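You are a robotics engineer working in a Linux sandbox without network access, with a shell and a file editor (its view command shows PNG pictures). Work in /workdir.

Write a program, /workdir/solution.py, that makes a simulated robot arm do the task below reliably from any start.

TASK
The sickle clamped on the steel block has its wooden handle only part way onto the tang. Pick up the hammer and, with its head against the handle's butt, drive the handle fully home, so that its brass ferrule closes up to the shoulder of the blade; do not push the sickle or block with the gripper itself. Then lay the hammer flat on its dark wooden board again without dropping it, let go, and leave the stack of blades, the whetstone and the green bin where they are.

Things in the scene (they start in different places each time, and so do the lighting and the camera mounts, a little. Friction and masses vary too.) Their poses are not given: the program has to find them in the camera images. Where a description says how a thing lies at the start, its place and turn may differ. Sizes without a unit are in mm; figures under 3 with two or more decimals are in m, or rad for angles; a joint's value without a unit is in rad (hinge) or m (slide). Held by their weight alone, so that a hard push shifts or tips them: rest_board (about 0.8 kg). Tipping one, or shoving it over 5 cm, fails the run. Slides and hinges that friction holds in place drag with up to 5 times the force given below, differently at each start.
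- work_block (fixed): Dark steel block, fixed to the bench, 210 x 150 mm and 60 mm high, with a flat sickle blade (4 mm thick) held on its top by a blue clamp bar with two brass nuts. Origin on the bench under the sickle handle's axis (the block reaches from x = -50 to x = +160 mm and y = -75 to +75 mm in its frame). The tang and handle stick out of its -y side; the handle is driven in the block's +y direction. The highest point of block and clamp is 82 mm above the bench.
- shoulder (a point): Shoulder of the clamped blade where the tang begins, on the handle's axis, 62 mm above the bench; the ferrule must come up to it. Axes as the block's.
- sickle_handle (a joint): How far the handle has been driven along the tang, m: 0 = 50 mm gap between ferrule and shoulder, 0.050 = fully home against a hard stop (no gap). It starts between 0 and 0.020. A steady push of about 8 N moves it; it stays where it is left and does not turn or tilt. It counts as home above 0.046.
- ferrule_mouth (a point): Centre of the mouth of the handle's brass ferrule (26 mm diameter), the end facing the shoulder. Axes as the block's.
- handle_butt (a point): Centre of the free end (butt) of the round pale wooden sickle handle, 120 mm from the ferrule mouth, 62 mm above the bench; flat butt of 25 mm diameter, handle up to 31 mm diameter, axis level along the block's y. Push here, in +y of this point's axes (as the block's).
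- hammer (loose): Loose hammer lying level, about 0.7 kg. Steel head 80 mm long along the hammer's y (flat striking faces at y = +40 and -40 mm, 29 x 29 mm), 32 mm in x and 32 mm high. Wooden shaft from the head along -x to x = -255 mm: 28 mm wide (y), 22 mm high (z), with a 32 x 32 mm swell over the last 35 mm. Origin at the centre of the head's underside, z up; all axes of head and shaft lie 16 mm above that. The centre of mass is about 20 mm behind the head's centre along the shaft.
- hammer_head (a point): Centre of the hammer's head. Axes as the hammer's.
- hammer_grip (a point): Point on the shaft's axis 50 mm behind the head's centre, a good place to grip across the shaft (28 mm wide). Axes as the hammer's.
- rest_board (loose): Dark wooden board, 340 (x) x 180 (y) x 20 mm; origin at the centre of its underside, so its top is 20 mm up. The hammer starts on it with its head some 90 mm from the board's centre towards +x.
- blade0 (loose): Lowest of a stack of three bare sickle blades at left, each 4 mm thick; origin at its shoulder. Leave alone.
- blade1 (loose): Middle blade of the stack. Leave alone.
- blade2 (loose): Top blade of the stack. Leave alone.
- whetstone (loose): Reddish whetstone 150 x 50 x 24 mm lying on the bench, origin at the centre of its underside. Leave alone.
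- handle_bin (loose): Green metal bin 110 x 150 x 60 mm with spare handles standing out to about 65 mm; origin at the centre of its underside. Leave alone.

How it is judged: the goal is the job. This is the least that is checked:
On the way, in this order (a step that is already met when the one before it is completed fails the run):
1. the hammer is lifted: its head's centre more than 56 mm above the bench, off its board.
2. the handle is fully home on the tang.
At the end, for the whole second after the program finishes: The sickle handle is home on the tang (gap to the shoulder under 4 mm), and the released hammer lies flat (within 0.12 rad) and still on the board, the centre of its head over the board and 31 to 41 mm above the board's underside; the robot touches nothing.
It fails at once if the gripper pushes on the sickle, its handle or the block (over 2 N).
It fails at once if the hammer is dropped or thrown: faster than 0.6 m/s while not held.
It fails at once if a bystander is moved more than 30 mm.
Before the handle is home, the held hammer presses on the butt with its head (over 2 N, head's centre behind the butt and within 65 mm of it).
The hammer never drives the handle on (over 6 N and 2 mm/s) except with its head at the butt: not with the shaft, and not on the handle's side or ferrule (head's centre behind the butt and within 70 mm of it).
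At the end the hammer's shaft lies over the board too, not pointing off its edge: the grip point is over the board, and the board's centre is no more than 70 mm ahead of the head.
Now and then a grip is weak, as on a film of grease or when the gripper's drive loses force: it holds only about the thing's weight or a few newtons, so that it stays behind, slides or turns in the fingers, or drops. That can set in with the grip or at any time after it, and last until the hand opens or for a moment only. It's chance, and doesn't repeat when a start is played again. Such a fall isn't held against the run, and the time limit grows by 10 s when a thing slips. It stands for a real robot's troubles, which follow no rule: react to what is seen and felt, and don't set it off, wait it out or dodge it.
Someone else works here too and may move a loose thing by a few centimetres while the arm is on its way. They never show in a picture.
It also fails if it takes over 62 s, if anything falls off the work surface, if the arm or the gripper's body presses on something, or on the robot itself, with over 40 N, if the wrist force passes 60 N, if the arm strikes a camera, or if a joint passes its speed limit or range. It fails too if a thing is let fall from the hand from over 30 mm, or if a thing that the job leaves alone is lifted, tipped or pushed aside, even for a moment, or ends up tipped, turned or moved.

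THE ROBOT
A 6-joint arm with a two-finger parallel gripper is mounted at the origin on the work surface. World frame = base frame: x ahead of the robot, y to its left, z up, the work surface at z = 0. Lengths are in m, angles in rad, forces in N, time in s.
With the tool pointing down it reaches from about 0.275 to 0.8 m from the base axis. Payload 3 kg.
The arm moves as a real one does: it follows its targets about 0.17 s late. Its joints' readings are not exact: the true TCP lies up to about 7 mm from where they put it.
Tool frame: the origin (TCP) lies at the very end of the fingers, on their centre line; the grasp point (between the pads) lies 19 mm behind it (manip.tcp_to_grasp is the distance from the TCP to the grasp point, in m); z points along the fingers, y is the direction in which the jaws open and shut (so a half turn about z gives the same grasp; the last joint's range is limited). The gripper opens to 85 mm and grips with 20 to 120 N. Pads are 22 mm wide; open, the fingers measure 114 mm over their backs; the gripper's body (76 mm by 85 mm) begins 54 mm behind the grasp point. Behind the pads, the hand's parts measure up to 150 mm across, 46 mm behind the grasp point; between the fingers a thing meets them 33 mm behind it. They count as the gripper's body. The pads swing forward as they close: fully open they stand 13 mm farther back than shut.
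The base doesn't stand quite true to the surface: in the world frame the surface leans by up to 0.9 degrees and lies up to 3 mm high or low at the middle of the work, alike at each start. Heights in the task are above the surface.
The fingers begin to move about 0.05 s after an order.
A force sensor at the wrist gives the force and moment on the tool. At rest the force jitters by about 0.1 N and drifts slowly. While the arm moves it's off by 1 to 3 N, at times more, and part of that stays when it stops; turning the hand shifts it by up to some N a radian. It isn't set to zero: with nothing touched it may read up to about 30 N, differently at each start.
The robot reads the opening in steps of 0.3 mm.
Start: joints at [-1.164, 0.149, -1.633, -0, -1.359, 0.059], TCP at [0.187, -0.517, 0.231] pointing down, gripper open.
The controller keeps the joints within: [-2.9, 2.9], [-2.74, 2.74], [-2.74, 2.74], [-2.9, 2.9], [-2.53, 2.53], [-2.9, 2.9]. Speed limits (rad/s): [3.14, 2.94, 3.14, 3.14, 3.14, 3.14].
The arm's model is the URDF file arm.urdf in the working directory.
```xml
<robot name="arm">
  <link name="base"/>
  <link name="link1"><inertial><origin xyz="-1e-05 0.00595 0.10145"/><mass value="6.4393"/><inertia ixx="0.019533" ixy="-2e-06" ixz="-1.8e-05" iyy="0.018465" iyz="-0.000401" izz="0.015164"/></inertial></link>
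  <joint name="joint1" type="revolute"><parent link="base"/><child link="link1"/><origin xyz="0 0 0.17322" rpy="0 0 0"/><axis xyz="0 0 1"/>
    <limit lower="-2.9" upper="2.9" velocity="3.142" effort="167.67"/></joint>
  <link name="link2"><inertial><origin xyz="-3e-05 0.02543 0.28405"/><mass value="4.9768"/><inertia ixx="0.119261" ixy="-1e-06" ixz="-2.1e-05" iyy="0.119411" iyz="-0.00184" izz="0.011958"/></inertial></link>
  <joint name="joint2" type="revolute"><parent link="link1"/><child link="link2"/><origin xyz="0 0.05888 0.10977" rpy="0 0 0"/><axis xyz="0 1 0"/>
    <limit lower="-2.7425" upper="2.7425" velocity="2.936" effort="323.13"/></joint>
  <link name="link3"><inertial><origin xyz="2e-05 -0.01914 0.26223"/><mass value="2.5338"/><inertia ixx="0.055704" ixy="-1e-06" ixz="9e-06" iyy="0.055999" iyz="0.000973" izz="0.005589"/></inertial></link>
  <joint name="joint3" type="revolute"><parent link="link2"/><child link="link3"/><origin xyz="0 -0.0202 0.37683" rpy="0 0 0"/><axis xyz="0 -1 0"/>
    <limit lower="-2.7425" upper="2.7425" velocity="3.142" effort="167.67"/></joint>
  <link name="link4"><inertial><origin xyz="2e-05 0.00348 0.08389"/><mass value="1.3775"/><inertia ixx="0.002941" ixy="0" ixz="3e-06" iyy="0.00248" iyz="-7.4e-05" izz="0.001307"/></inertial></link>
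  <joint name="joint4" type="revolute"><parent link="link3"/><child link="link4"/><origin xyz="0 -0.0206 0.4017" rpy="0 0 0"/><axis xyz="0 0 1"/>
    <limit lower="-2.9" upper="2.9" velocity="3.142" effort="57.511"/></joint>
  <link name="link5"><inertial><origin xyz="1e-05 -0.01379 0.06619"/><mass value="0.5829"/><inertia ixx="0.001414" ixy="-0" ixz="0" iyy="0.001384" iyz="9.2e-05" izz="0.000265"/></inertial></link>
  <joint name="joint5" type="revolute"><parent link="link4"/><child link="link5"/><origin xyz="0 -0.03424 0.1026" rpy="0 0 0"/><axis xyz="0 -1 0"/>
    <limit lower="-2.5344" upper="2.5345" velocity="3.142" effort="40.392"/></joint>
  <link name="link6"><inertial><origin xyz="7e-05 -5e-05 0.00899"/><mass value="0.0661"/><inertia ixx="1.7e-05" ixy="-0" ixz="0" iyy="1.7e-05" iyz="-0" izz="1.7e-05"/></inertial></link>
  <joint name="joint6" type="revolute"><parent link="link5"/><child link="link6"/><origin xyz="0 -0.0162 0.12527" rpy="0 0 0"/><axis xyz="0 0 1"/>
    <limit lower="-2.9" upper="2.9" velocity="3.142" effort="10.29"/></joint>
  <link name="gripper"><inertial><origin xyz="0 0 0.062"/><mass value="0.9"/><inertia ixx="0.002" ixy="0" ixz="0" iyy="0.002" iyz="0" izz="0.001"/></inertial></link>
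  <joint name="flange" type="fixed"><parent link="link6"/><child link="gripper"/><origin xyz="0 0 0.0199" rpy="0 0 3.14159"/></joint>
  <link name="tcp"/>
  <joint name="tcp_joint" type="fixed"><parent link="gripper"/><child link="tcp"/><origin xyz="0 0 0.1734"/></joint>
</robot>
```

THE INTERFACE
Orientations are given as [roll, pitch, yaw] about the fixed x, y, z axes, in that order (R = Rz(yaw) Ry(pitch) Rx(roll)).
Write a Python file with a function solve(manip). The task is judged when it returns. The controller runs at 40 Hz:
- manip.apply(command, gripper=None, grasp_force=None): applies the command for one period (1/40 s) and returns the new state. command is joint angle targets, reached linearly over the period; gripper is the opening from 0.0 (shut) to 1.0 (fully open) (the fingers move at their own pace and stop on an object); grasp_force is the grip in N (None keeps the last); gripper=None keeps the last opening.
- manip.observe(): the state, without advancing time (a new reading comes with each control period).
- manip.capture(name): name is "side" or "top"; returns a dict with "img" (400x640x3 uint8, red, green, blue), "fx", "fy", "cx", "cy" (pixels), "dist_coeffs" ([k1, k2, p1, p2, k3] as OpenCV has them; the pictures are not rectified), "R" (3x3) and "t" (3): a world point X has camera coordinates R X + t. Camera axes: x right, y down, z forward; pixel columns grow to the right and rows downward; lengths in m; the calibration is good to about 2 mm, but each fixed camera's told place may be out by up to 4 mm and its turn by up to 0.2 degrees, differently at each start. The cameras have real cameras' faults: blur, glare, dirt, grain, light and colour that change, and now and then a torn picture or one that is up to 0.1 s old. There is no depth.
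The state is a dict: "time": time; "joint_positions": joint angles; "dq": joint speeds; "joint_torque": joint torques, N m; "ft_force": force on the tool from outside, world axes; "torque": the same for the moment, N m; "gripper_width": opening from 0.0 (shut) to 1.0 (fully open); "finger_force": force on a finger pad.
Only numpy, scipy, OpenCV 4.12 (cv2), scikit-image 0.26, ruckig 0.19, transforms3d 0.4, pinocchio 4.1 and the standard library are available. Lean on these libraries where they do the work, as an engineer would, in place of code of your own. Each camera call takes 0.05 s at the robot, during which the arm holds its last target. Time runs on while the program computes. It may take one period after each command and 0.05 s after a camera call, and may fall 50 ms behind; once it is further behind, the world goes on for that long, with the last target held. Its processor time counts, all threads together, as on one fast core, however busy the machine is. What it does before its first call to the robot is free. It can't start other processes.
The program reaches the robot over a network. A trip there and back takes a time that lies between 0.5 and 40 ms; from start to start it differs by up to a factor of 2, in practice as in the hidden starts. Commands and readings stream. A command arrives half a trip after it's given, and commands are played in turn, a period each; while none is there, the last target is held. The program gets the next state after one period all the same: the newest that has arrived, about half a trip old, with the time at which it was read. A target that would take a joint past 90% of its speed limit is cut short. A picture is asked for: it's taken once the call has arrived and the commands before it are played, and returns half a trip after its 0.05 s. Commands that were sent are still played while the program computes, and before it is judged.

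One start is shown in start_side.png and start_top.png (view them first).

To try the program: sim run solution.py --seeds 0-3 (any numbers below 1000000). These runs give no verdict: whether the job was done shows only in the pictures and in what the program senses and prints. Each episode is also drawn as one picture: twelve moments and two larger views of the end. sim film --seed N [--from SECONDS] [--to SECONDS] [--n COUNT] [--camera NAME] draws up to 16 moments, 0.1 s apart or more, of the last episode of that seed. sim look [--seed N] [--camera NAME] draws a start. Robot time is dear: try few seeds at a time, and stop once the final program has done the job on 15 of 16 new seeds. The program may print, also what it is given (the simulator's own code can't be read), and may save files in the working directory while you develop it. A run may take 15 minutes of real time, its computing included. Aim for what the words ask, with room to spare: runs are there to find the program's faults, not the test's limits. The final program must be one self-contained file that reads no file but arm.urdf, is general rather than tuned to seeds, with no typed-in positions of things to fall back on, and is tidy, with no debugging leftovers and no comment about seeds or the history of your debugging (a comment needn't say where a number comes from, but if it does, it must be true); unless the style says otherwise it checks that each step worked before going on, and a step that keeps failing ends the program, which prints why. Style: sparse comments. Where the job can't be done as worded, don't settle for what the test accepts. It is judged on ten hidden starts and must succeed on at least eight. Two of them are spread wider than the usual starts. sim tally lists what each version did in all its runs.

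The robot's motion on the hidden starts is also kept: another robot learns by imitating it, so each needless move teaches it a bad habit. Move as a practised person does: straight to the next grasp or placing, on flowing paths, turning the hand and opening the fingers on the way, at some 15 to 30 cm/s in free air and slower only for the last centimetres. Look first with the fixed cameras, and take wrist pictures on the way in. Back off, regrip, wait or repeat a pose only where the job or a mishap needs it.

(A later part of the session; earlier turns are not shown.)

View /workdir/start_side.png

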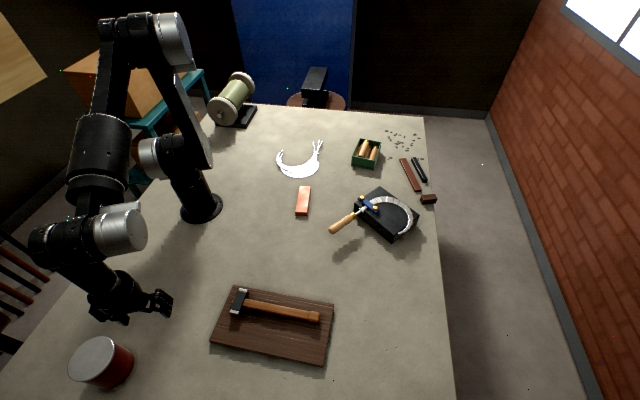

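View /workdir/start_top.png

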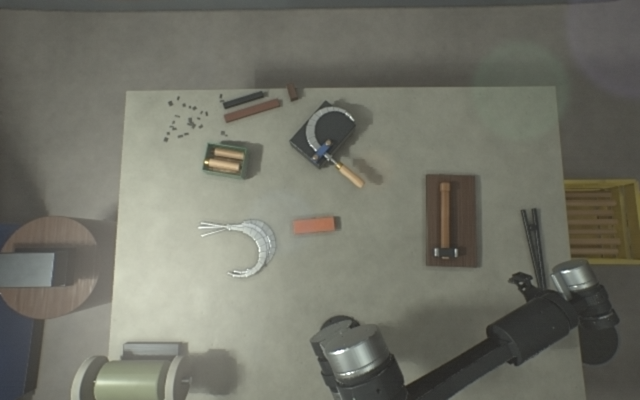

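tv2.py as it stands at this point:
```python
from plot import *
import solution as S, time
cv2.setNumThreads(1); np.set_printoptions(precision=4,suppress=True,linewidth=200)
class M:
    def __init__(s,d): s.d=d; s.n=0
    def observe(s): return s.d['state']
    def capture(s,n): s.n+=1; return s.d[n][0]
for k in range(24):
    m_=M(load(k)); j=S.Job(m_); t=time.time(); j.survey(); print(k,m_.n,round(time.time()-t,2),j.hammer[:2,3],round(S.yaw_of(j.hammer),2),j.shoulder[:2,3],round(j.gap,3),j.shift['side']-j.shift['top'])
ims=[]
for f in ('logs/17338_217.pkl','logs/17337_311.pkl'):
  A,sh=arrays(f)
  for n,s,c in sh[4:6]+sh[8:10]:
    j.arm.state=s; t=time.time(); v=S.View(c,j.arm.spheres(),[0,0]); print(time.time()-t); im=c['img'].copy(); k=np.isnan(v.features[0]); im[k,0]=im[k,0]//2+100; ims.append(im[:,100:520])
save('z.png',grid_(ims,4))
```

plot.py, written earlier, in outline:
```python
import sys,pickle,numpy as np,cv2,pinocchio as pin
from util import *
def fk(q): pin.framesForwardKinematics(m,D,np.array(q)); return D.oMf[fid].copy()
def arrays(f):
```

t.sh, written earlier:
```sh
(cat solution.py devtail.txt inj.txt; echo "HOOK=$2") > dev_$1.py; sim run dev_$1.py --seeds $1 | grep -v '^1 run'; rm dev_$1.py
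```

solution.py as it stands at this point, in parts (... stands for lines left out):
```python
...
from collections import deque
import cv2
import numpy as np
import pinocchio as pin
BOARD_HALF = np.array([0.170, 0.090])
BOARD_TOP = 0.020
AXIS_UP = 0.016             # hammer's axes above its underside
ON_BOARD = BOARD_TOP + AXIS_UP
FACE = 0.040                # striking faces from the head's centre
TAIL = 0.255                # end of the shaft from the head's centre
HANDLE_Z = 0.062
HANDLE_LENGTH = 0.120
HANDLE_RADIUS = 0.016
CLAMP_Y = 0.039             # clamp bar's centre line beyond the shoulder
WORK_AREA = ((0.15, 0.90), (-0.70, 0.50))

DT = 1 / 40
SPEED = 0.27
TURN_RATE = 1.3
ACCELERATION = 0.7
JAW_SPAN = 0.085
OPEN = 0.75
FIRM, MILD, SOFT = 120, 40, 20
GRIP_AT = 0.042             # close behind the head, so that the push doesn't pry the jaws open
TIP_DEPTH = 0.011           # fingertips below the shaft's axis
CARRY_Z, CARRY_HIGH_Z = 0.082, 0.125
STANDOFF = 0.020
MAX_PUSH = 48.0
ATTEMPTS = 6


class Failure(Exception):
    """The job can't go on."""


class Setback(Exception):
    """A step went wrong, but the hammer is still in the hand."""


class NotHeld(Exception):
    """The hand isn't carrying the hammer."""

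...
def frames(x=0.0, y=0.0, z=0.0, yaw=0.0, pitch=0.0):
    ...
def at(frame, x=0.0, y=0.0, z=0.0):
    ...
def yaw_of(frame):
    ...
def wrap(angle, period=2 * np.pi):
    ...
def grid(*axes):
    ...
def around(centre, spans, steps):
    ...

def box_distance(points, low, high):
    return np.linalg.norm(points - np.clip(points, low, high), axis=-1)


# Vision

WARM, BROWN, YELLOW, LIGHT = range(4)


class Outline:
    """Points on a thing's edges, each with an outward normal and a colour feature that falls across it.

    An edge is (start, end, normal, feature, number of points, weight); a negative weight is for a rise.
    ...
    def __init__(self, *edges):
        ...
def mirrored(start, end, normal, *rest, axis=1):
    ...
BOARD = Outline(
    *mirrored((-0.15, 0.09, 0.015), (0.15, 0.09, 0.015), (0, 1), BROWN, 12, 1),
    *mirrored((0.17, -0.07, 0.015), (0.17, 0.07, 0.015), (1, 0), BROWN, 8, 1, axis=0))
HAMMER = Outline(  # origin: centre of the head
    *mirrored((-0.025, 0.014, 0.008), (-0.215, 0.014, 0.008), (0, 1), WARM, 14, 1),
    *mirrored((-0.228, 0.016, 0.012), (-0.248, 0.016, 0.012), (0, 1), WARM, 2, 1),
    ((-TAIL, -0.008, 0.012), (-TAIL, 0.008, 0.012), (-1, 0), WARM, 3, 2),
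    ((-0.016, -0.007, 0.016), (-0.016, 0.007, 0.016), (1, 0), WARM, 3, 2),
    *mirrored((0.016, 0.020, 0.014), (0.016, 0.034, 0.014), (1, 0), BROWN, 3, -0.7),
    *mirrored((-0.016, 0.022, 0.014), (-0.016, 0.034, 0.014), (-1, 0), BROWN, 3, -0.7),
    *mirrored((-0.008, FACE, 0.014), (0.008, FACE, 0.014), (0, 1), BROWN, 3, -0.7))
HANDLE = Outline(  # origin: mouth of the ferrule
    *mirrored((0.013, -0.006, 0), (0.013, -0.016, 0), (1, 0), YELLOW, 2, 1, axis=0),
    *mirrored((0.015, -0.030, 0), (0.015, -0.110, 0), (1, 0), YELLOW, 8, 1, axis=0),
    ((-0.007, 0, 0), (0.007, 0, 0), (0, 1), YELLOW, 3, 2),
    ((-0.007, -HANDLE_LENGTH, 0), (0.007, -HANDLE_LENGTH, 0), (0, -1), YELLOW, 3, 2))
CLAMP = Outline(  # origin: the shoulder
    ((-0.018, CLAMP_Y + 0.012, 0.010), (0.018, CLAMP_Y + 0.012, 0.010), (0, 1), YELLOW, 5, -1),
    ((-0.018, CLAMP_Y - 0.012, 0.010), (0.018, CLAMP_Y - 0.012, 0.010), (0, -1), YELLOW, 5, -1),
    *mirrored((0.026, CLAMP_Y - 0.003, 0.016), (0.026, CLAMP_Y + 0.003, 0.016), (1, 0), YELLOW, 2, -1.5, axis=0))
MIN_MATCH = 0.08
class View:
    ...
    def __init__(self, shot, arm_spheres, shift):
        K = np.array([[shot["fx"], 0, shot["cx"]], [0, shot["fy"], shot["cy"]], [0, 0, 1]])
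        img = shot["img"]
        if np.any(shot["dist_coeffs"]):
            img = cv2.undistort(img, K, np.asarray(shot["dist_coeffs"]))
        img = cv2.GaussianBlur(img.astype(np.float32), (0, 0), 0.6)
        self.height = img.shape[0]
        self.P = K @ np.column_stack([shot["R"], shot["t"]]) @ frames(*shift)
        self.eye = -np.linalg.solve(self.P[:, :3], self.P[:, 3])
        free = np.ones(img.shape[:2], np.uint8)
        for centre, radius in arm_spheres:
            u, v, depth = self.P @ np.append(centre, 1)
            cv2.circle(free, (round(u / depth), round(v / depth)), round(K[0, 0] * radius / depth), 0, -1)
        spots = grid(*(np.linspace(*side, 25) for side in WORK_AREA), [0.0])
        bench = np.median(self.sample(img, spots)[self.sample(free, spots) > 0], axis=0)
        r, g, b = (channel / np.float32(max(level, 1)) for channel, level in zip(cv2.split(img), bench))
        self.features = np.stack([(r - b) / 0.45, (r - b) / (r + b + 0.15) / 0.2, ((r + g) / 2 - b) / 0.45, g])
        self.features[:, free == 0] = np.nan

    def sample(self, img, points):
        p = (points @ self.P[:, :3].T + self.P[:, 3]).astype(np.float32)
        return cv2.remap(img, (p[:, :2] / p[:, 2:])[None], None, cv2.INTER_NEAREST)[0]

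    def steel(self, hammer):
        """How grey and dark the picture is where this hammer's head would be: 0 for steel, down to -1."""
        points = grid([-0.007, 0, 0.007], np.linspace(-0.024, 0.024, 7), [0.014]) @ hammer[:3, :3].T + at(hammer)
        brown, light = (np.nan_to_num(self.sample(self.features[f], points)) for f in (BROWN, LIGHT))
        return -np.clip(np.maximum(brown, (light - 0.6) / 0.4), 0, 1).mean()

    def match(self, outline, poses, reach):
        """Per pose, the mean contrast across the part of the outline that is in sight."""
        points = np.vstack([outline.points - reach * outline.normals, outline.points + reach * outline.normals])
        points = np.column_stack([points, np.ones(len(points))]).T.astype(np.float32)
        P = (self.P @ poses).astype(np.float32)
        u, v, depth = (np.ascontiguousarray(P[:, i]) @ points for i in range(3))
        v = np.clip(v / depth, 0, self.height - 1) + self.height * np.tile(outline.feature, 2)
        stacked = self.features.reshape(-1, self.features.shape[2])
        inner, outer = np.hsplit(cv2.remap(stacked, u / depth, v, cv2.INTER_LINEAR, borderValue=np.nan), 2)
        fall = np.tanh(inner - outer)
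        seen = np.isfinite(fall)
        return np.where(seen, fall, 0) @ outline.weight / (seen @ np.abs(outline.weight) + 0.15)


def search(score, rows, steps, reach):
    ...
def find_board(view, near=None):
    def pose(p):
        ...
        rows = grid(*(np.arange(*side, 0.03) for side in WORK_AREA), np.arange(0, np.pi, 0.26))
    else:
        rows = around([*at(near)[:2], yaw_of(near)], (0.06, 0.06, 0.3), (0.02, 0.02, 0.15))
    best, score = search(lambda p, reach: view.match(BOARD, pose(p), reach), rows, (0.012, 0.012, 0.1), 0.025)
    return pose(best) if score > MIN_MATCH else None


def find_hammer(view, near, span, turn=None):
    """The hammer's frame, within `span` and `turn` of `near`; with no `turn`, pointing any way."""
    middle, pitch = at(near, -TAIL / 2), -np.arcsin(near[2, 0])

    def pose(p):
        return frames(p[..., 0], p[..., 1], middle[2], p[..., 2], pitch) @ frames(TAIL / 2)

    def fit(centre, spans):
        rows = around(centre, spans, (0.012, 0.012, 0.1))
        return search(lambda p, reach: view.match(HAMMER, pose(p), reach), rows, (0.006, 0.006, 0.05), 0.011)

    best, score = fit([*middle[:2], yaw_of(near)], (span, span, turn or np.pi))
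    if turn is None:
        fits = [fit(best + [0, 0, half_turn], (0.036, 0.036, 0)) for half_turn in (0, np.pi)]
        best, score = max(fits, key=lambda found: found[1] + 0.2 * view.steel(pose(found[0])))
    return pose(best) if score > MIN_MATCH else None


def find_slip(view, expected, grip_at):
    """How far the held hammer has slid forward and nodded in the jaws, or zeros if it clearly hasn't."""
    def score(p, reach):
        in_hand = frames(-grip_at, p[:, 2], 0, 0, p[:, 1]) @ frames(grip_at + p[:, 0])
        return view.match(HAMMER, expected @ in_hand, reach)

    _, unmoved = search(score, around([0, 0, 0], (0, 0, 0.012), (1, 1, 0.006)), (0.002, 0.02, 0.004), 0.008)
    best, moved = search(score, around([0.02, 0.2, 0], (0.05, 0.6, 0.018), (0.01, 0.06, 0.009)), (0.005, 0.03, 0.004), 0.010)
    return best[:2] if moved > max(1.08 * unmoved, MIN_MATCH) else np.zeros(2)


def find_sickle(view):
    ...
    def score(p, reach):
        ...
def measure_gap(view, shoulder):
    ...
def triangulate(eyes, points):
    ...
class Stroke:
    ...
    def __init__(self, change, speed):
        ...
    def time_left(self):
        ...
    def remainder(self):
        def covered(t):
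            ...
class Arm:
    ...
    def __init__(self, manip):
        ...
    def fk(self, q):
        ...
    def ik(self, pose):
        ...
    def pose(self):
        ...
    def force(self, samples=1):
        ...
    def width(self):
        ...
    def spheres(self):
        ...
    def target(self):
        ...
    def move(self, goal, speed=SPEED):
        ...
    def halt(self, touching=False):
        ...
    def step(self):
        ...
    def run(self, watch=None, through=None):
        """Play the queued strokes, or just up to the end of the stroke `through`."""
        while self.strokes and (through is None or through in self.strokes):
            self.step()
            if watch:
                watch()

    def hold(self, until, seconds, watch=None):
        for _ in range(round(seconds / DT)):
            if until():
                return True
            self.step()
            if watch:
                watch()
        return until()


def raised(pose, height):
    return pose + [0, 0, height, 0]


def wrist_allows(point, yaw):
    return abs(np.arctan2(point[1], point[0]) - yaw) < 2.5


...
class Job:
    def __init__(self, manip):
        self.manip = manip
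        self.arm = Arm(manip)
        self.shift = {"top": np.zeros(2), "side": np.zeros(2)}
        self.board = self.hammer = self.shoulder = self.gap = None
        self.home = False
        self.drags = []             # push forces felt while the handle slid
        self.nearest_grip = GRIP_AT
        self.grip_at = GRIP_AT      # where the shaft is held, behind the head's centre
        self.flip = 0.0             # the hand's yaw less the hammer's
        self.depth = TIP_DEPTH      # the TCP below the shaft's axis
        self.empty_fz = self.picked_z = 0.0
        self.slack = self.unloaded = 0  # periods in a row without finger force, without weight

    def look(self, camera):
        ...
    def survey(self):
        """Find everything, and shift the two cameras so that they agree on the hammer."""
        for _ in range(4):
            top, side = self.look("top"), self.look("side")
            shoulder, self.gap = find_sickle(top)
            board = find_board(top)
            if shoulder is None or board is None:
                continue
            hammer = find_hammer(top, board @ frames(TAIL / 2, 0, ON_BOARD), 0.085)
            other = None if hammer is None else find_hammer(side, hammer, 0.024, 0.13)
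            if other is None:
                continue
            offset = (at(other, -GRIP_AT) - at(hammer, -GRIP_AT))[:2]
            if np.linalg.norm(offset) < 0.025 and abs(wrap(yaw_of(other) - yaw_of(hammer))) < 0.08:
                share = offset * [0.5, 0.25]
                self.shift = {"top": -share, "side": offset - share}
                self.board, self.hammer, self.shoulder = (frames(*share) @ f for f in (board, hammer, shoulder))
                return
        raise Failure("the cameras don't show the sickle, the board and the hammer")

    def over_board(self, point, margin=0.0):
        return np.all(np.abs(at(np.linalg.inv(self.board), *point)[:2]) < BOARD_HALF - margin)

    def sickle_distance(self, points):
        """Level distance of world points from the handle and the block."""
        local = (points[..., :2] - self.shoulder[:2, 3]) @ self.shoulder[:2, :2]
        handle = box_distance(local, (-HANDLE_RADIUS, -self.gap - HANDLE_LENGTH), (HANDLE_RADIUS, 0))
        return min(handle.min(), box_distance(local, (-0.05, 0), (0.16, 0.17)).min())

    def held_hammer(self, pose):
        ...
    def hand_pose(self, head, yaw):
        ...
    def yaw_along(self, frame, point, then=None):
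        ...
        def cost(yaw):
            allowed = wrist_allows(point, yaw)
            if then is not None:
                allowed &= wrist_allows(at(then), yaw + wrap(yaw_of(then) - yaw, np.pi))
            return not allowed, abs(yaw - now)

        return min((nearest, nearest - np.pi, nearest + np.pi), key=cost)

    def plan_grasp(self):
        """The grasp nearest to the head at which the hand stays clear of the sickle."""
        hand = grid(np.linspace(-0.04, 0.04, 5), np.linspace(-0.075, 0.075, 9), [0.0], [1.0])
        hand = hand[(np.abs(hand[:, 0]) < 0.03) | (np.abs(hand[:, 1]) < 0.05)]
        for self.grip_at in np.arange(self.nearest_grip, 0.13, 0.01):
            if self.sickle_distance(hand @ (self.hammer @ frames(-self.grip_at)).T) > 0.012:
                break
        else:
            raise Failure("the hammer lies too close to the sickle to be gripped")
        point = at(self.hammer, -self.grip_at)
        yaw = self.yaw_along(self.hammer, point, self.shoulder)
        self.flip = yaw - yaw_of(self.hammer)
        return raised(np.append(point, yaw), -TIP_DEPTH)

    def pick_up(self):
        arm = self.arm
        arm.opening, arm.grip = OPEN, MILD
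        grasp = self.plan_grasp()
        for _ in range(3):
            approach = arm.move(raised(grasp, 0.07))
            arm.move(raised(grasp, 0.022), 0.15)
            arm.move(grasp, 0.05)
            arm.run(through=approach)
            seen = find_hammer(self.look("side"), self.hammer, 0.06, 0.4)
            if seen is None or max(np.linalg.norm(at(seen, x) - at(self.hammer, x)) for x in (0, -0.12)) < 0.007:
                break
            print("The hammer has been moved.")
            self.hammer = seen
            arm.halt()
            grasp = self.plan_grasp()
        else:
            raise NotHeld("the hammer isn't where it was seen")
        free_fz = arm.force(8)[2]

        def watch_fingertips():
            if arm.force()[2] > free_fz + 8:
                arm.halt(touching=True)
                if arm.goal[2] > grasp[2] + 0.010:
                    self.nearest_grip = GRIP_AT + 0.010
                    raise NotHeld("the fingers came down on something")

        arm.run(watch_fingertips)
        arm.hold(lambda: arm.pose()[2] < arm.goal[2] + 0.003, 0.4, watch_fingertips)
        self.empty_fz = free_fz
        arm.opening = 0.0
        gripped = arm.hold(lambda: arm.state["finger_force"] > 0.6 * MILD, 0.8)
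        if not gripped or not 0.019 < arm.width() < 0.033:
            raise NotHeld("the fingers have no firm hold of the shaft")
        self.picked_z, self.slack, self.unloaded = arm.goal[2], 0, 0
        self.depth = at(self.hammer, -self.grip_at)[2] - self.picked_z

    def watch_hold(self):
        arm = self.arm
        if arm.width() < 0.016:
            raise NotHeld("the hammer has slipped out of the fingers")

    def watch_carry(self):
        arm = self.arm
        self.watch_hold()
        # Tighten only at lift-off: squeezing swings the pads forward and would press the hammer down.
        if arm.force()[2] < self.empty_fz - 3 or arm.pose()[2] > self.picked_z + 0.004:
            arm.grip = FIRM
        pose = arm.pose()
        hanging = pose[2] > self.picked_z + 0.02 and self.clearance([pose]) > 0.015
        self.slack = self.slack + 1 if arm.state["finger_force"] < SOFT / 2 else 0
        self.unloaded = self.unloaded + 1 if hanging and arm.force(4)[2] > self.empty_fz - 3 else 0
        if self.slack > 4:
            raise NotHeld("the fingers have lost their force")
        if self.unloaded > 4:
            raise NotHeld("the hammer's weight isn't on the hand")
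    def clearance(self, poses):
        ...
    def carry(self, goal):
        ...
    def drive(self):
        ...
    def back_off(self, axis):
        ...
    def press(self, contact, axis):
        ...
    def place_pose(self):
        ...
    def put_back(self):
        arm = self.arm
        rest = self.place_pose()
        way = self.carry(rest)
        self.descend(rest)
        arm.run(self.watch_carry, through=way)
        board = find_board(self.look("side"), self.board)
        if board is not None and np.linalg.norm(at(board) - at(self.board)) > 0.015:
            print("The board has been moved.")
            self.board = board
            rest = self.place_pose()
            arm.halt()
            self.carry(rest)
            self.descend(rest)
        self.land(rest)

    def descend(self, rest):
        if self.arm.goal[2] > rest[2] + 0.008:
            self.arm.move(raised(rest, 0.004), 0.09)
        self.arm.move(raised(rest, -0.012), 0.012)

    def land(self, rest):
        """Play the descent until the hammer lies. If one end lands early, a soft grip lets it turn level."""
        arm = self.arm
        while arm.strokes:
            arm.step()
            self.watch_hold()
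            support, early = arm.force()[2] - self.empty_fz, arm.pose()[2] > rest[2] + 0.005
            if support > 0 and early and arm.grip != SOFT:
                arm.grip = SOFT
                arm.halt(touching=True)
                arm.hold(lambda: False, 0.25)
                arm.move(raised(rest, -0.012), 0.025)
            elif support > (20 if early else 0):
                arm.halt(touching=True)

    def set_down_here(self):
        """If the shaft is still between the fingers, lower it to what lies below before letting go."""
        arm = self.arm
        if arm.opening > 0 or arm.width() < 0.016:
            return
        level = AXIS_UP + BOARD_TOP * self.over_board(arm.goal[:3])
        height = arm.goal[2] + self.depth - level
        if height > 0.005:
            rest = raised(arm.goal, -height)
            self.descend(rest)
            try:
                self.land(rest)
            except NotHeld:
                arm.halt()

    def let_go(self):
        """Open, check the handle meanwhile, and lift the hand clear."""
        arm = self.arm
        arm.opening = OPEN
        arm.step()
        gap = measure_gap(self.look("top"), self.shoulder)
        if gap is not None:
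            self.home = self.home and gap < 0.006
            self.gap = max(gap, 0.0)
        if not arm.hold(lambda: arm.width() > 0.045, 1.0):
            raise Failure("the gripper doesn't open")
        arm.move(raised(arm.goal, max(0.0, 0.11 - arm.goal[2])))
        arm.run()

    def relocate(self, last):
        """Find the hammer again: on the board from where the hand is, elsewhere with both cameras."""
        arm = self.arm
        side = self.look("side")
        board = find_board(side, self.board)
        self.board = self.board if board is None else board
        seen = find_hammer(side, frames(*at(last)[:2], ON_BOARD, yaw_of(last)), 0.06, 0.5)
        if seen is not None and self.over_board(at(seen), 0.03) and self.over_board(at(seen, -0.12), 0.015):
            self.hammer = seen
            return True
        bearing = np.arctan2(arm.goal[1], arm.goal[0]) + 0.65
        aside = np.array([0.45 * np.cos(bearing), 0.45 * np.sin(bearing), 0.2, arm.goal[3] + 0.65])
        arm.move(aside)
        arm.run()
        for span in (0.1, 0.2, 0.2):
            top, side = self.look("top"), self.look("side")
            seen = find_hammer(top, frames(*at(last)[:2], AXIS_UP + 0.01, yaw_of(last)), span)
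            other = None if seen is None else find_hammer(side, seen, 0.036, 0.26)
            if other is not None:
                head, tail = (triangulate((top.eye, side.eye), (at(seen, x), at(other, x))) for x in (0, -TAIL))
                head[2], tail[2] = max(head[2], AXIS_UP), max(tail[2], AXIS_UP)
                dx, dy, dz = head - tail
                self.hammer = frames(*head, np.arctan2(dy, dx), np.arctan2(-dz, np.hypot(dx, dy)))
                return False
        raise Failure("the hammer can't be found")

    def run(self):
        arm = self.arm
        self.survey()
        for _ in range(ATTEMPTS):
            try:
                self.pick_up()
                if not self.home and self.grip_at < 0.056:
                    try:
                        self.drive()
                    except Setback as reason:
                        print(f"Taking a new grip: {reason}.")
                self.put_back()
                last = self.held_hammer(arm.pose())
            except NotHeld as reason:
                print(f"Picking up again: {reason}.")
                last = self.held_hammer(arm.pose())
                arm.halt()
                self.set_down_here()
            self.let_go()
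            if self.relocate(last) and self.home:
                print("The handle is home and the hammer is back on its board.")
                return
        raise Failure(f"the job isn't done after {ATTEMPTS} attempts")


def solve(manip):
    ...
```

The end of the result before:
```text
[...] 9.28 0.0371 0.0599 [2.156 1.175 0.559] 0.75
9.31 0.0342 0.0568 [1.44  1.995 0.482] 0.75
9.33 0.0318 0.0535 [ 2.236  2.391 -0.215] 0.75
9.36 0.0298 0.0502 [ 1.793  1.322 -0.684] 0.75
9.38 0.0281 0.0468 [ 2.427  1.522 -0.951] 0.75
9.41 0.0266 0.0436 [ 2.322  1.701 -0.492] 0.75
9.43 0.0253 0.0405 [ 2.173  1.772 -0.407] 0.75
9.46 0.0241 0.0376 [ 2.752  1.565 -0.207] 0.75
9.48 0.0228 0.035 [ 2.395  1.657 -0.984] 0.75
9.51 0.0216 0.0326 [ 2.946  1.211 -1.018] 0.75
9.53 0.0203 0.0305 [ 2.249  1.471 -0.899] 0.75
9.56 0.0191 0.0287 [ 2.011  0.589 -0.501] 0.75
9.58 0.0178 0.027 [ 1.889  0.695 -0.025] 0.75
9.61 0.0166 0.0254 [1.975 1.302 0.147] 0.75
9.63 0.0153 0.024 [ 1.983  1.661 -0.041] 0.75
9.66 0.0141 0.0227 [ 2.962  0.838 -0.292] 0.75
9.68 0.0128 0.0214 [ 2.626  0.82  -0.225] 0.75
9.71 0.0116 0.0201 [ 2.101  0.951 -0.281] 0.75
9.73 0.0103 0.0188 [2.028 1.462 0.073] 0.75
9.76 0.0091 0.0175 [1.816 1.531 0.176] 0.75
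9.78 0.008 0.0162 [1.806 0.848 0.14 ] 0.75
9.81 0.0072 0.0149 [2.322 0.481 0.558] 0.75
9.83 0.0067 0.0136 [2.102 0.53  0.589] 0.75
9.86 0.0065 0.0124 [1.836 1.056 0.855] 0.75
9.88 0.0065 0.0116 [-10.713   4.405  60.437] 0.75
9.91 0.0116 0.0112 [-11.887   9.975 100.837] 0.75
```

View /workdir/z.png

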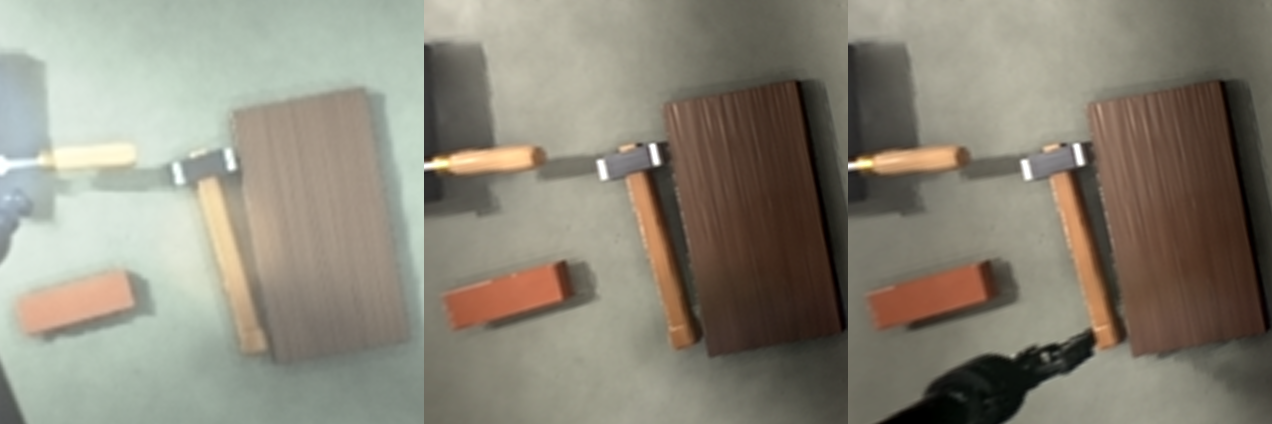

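```bash
cd /workdir; python - <<'E'
import re
s=open('solution.py').read()
def rep(a,b):
    global s
    assert s.count(a)==1,a
    s=s.replace(a,b)
def between(a,b,new):
    global s
    i=s.index(a); j=s.index(b,i); s=s[:i]+new+s[j:]
rep("WARM, BROWN, YELLOW, LIGHT = range(4)","WARM, BROWN, YELLOW = range(3)")
rep("/ 0.45, g])","/ 0.45])")
between("    def steel(self","    def match(self","")
between("def find_hammer(","def find_slip(",'''def find_hammer(view, near, span, turn):
    """The hammer's frame, at the height and pitch of `near` and within `span` and `turn` of it."""
    middle, pitch = at(near, -TAIL / 2), -np.arcsin(near[2, 0])

    def pose(p):
        return frames(p[..., 0], p[..., 1], middle[2], p[..., 2], pitch) @ frames(TAIL / 2)

    rows = around([*middle[:2], yaw_of(near)], (span, span, turn), (0.012, 0.012, 0.1))
    best, score = search(lambda p, reach: view.match(HAMMER, pose(p), reach), rows, (0.006, 0.006, 0.05), 0.011)
    return pose(best) if score > MIN_MATCH else None


def find_hammer_on(board, top, side):
    """The hammer's frame as each camera has it; the two cameras together decide which end is the head."""
    rough = find_hammer(top, board @ frames(TAIL / 2, 0, ON_BOARD), 0.085, np.pi)
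    if rough is None:
        return None
    pairs = []
    for guess in (rough, rough @ frames(-TAIL - 0.016, yaw=np.pi)):
        first = find_hammer(top, guess, 0.036, 0.1)
        second = None if first is None else find_hammer(side, first, 0.024, 0.1)
        if second is not None:
            pairs.append((first, second))
    return max(pairs, default=None, key=lambda pair: sum(
        np.log(view.match(HAMMER, frame[None], 0.004)[0]) for view, frame in zip((top, side), pair)))


''')
between("            if shoulder is None or board is None:","            offset = (at(other",'''            pair = None if shoulder is None or board is None else find_hammer_on(board, top, side)
            if pair is None:
                continue
            hammer, other = pair
''')
rep("yaw_of(last)), span)","yaw_of(last)), span, 1.2)")
rep("OPEN = 0.75","OPEN, NARROW = 0.75, 0.58")
rep("GRIP_AT = 0.042 ","GRIP_AT = 0.046 ")
rep("self.grip_at < 0.056","self.grip_at < 0.06")
between("    def over_board(","    def sickle_distance(",'''    def over_board(self, points, margin=0.0):
        local = (points[..., :2] - self.board[:2, 3]) @ self.board[:2, :2]
        return np.all(np.abs(local) < BOARD_HALF - margin, axis=-1)

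''')
between("    def plan_grasp(","    def watch_hold(",'''    def plan_grasp(self):
        """The grasp nearest to the head that keeps the hand off the sickle and the fingers off the board's edge."""
        hand = grid(np.linspace(-0.04, 0.04, 5), np.linspace(-0.075, 0.075, 9), [0.0], [1.0])
        hand = hand[(np.abs(hand[:, 0]) < 0.03) | (np.abs(hand[:, 1]) < 0.05)]

        def meets_edge(option):
            grip_at, opening = option
            grip, spread = self.hammer @ frames(-grip_at), opening * JAW_SPAN / 2 + 0.015
            tips = grid([-0.011, 0.011], [-spread, spread], [0.0], [1.0]) @ grip.T
            return grip[2, 3] - TIP_DEPTH < BOARD_TOP and self.over_board(tips, -0.004).any()

        options = [(grip_at, opening) for grip_at in np.arange(self.nearest_grip, 0.13, 0.01)
                   if self.sickle_distance(hand @ (self.hammer @ frames(-grip_at)).T) > 0.012
                   for opening in (OPEN, NARROW)]
        if not options:
            raise Failure("the hammer lies too close to the sickle to be gripped")
        self.grip_at, self.arm.opening = next((option for option in options if not meets_edge(option)), options[1])
        point = at(self.hammer, -self.grip_at)
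        yaw = self.yaw_along(self.hammer, point, self.shoulder)
        self.flip = yaw - yaw_of(self.hammer)
        return raised(np.append(point, yaw), -TIP_DEPTH)

    def descend(self, base, legs):
        """Queue a descent; each leg is a height above `base` and the speed down to it."""
        for height, speed in legs:
            if base[2] + height < self.arm.goal[2] - 0.002:
                self.arm.move(raised(base, height), speed)

    def pick_up(self):
        arm = self.arm
        arm.grip = MILD
        for _ in range(3):
            grasp = self.plan_grasp()
            approach = arm.move(raised(grasp, 0.07))
            self.descend(grasp, WARY_REACH if self.wary else REACH)
            arm.run(through=approach)
            seen = find_hammer(self.look("side"), self.hammer, 0.06, 0.4)
            if seen is None or max(np.linalg.norm(at(seen, x) - at(self.hammer, x)) for x in (0, -0.12)) < 0.007:
                break
            print("The hammer has been moved.")
            self.hammer = seen
            arm.halt()
        else:
            raise NotHeld("the hammer isn't where it was seen")
        self.empty_fz = arm.force(8)[2]

        def touching():
            return arm.force()[2] > self.empty_fz + 6

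        if arm.wait_for(lambda: touching() or arm.pose()[2] < grasp[2] + 0.003, 4.0) and touching():
            arm.halt(touching=True)
            arm.move(raised(arm.goal, 0.005))
            arm.run()
            if arm.goal[2] > grasp[2] + 0.014:
                self.nearest_grip = self.grip_at + 0.012
                raise NotHeld("the fingers came down on something")
        arm.opening = 0.0
        gripped = arm.wait_for(lambda: arm.state["finger_force"] > 0.6 * MILD, 0.8)
        if not gripped or not 0.019 < arm.width() < 0.033:
            raise NotHeld("the fingers have no firm hold of the shaft")
        self.picked_z, self.slack, self.unloaded = arm.goal[2], 0, 0
        self.depth = at(self.hammer, -self.grip_at)[2] - self.picked_z
        self.nearest_grip = GRIP_AT

''')
between("    def hold(self, until","\n\ndef raised(",'''    def wait(self, seconds):
        for _ in range(round(seconds / DT)):
            self.step()

    def wait_for(self, condition, seconds):
        for _ in range(round(seconds / DT)):
            if condition():
                return True
            self.step()
        return condition()
''')
rep("arm.hold(lambda: False, 0.25)","arm.wait(0.25)")
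rep("arm.hold(lambda: arm.width()","arm.wait_for(lambda: arm.width()")
between("    def descend(self, rest):","    def land(","")
rep('''        self.descend(rest)
        arm.run(''','''        self.descend(rest, legs)
        arm.run(''')
rep('''            self.carry(rest)
            self.descend(rest)''','''            self.carry(rest)
            self.descend(rest, legs)''')
rep('''        rest = self.place_pose()
        way =''','''        rest, legs = self.place_pose(), WARY_LANDING if self.wary else LANDING
        way =''')
rep('''            self.descend(rest)
            try''','''            self.descend(rest, WARY_LANDING)
            try''')
rep("arm.move(raised(rest, -0.012), 0.025)","self.descend(rest, WARY_LANDING[-1:])")
rep("ATTEMPTS = 6\n",'''ATTEMPTS = 6

# Descents as (height above the goal, speed). The wary ones are slow enough to be stopped by touch.
REACH = ((0.025, 0.15), (0.0, 0.045))
WARY_REACH = ((0.042, 0.15), (0.0, 0.018))
LANDING = ((0.010, 0.10), (0.002, 0.03), (-0.012, 0.012))
WARY_LANDING = ((0.032, 0.10), (-0.012, 0.018))
''')
rep("        self.home = False\n","        self.home = False\n        self.wary = False           # heights are uncertain, as after a slip\n")
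rep('''                        print(f"Taking a new grip: {reason}.")
''','''                        print(f"Taking a new grip: {reason}.")
                        self.wary = True
''')
rep('''            if self.relocate(last) and self.home:
''','''            on_board = self.relocate(last)
            self.wary = not on_board or self.nearest_grip > GRIP_AT
            if on_board and self.home:
''')
rep("if arm.opening > 0 or arm.width() < 0.016:","if arm.opening > 0 or arm.width() < 0.016:")
open('solution.py','w').write(s)
E
sed -i 's/for _n in (.find_hammer.,/for _n in ("find_hammer_on",/' devtail.txt
cat >> devtail.txt <<'E'
_pg=Job.plan_grasp
def _pg2(self):
    r=_pg(self); print(f'  {_now():.1f} grasp',r,round(self.grip_at,3),self.arm.opening); return r
Job.plan_grasp=_pg2
E
OMP_NUM_THREADS=1 python tv2.py | head -24 | cut -c1-50;  sh t.sh 11 "mk('drive',0.7,14,.3275)"
```

```text
0 2 0.12 [ 0.6249 -0.3193] 0.4 [0.5191 0.0926] 0.0
1 2 0.1 [ 0.5696 -0.3443] 0.14 [0.6723 0.004 ] 0.0
2 2 0.1 [ 0.6124 -0.2904] 0.08 [0.5504 0.0758] 0.0
3 2 0.1 [ 0.5572 -0.3955] -0.02 [0.6526 0.1897] 0.
4 2 0.1 [ 0.4404 -0.2925] -2.88 [0.6586 0.053 ] 0.
5 2 0.1 [ 0.6698 -0.2429] -0.08 [0.5268 0.1117] 0.
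6 2 0.11 [ 0.5799 -0.4122] -0.29 [0.598  0.1741] 0
7 2 0.1 [ 0.5372 -0.4224] 0.05 [0.5937 0.1715] 0.0
8 2 0.1 [ 0.6419 -0.2591] 0.12 [0.4956 0.0815] 0.0
9 2 0.1 [ 0.5667 -0.3967] -0.4 [0.6625 0.1241] 0.0
10 2 0.13 [ 0.6079 -0.2228] -0.01 [0.5967 0.0622] 
11 2 0.11 [ 0.5062 -0.3106] -0.03 [0.5149 0.0249] 
12 2 0.1 [ 0.5541 -0.2569] 0.24 [0.5348 0.1419] 0.
13 2 0.1 [ 0.6057 -0.3881] -0.16 [0.6508 0.0256] 0
14 2 0.1 [ 0.6719 -0.2463] 0.04 [0.5894 0.0439] 0.
15 2 0.11 [ 0.5032 -0.4123] 0.01 [0.583  0.0598] 0
16 2 0.11 [ 0.4425 -0.1806] 3.06 [0.6231 0.1133] 0
17 2 0.11 [ 0.5122 -0.308 ] -0.03 [0.6498 0.0628] 
18 2 0.1 [ 0.5043 -0.2742] 0.11 [0.6128 0.1493] 0.
19 2 0.11 [ 0.5281 -0.4018] -0.1 [0.4826 0.1585] 0
20 2 0.1 [ 0.478  -0.2888] 0.04 [ 0.5846 -0.0184] 
21 2 0.1 [ 0.3355 -0.2747] -2.76 [0.6194 0.0411] 0
22 2 0.11 [ 0.4289 -0.2443] 2.94 [0.5204 0.0647] 0
23 2 0.11 [ 0.5249 -0.2404] -0.04 [0.6727 0.1132] 
seed 11: ran (20.54 s, 0.05 s of it while the program computed)
  peaks (forces smoothed over 0.04 s; joint_speed as a share of its limit): {'wrist_N': 38.43, 'joint_speed': 0.23}
  printed:
      0.0 find_sickle [array([0.5314, 0.1433, 0.062 , 0.0831]), np.float64(0.048)]
      0.0 find_hammer_on [array([ 0.5507, -0.2556,  0.036 ,  0.235 ]), array([ 0.5575, -0.2608,  0.036 ,  0.235 ])]
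      0.0 grasp [ 0.5094 -0.2676  0.025   0.235 ] 0.046 0.75
      INJECT drive 0.7 14 0.3275 4.13
    Picking up again: the fingers have lost their force.
      4.7 measure_gap 0.04800000000000005
      7.2 grasp [ 0.492  -0.1264  0.0083  0.1605] 0.046 0.58
      12.7 find_slip [0. 0.]
      18.3 measure_gap 0.001000000000000006
    The handle is home and the hammer is back on its board.
    logs/18608_480.pkl
      drag 12.9
seed 11 drawn, picture: /workdir/pics/film_41_11.png
```

```bash
cd /workdir; cat solution.py devtail.txt > dev.py; sim run dev.py --seeds 24-35 | grep -v -e drawn -e printed -e find_sickle -e find_hammer_on | sed 's/(forces.*limit)//'
```

```text
seed 24: ran (10.97 s, 0.06 s of it while the program computed)
  peaks : {'wrist_N': 36.36, 'joint_speed': 0.29}
      0.0 grasp [ 0.497  -0.2241  0.025  -0.1563] 0.046 0.75
      4.8 find_slip [0. 0.]
      8.8 measure_gap 0.0015000000000000065
    The handle is home and the hammer is back on its board.
    logs/18646_938.pkl
      drag 12.9
seed 25: ran (12.02 s, 0.05 s of it while the program computed)
  peaks : {'wrist_N': 39.26, 'joint_speed': 0.24}
      0.0 grasp [ 0.5428 -0.3703  0.025  -0.0925] 0.046 0.75
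      4.9 find_slip [0. 0.]
      9.8 measure_gap 5.204170427930421e-18
    The handle is home and the hammer is back on its board.
    logs/18647_776.pkl
      drag 12.6
seed 26: ran (10.67 s, 0.05 s of it while the program computed)
  peaks : {'wrist_N': 31.88, 'joint_speed': 0.43}
      0.0 grasp [ 0.4624 -0.298   0.025   0.175 ] 0.046 0.75
      4.5 find_slip [0. 0.]
      8.4 measure_gap 5.204170427930421e-18
    The handle is home and the hammer is back on its board.
    logs/18646_111.pkl
      drag 9.9
seed 27: ran (11.72 s, 0.05 s of it while the program computed)
  peaks : {'wrist_N': 37.48, 'joint_speed': 0.17}
      0.0 grasp [ 0.5335 -0.3439  0.025   0.1888] 0.046 0.75
      5.0 find_slip [0. 0.]
      9.5 measure_gap 0.0005000000000000056
    The handle is home and the hammer is back on its board.
    logs/18647_672.pkl
      drag 13.0
seed 28: ran (11.27 s, 0.05 s of it while the program computed)
  peaks : {'wrist_N': 33.08, 'joint_speed': 0.31}
      0.0 grasp [ 0.4649 -0.2312  0.025   0.1263] 0.046 0.75
      4.7 find_slip [0. 0.]
      9.0 measure_gap 0.0015000000000000065
    The handle is home and the hammer is back on its board.
    logs/18667_289.pkl
      drag 13.1
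seed 29: ran (11.37 s)
  peaks : {'wrist_N': 37.47, 'joint_speed': 0.23}
      0.0 grasp [ 0.3908 -0.2714  0.025  -0.0337] 0.046 0.75
      4.6 find_slip [0. 0.]
      9.1 measure_gap 0.002000000000000007
    The handle is home and the hammer is back on its board.
    logs/18667_357.pkl
      drag 12.6
seed 30: ran (11.95 s, 0.05 s of it while the program computed)
  peaks : {'wrist_N': 34.96, 'joint_speed': 0.18}
      0.0 grasp [ 0.4922 -0.2492  0.025   0.0825] 0.046 0.75
      5.2 find_slip [0. 0.]
      9.7 measure_gap -0.0009999999999999957
    The handle is home and the hammer is back on its board.
    logs/18669_0.pkl
      drag 12.8
seed 31: ran (10.85 s, 0.06 s of it while the program computed)
  peaks : {'wrist_N': 34.79, 'joint_speed': 0.23}
      0.0 grasp [ 0.5257 -0.4175  0.025   0.26  ] 0.046 0.75
      4.5 find_slip [0. 0.]
      8.6 measure_gap 0.0025000000000000074
    The handle is home and the hammer is back on its board.
    logs/18669_182.pkl
      drag 12.8
seed 32: ran (12.54 s, 0.05 s of it while the program computed)
  peaks : {'wrist_N': 35.04, 'joint_speed': 0.22}
      0.0 grasp [ 0.4417 -0.3369  0.025   0.1059] 0.046 0.75
      5.4 find_slip [0. 0.]
      10.3 measure_gap 0.0035000000000000083
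    The handle is home and the hammer is back on its board.
    logs/18691_283.pkl
      drag 12.9
seed 33: ran (12.22 s, 0.05 s of it while the program computed)
  peaks : {'wrist_N': 33.91, 'joint_speed': 0.2}
      0.0 grasp [ 0.6132 -0.2656  0.025  -0.2257] 0.046 0.75
      5.4 find_slip [0. 0.]
      10.0 measure_gap 5.204170427930421e-18
    The handle is home and the hammer is back on its board.
    logs/18690_120.pkl
      drag 13.0
seed 34: ran (12.07 s, 0.05 s of it while the program computed)
  peaks : {'wrist_N': 37.39, 'joint_speed': 0.22}
      0.0 grasp [ 0.5717 -0.2161  0.025   0.2937] 0.046 0.75
      5.2 find_slip [0. 0.]
      9.8 measure_gap 0.0035000000000000083
    The handle is home and the hammer is back on its board.
    logs/18692_756.pkl
      drag 12.5
seed 35: ran (11.97 s, 0.06 s of it while the program computed)
  peaks : {'wrist_N': 35.03, 'joint_speed': 0.3}
      0.0 grasp [ 0.4527 -0.445   0.025   0.275 ] 0.046 0.75
      4.7 find_slip [0. 0.]
      9.8 measure_gap 0.0005000000000000056
    The handle is home and the hammer is back on its board.
    logs/18693_397.pkl
      drag 13.1
12 run
```

```bash
cd /workdir; cat > ends.py <<'E'
from plot import *
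import solution as S
ims=[]
for f in sys.argv[1:]:
    A,sh=arrays(f); tops=[c for n,s,c in sh if n=='top']; sides=[c for n,s,c in sh if n=='side']
    F,g=S.find_sickle(S.View(tops[0],[],[0,0]))
    a,b=np.meshgrid(np.arange(.03,-.03,-.0006),np.arange(.06,-.18,-.0006),indexing='ij'); X=np.stack([a,b,0*a,0*a+1],-1)@F.T
    col=[]
    for c in (tops[0],tops[-1]):
        uv=proj(c,X[...,:3]).astype(np.float32); im=cv2.remap(c['img'],uv[...,0],uv[...,1],cv2.INTER_CUBIC); col.append(np.clip(im*(125/np.median(im)),0,255).astype(np.uint8))
    c=sides[-1]; u,v=proj(c,A['p'][-1]*[1,1,0]+[0,0,.03]); im=cv2.getRectSubPix(c['img'],(200,100),(float(u),float(v))); im=np.clip(im*(110/np.median(im)),0,255).astype(np.uint8)
    col.append(cv2.resize(im,(col[0].shape[1],200),interpolation=cv2.INTER_CUBIC)); im=np.vstack(col); cv2.putText(im,f[5:-4],(3,14),0,.5,(0,255,0)); ims.append(im)
save('z.png',grid_(ims,4))
E
python ends.py logs/186[4-9]*; python plot.py logs/18691_283.pkl
```

View /workdir/z.png

View /workdir/p.png

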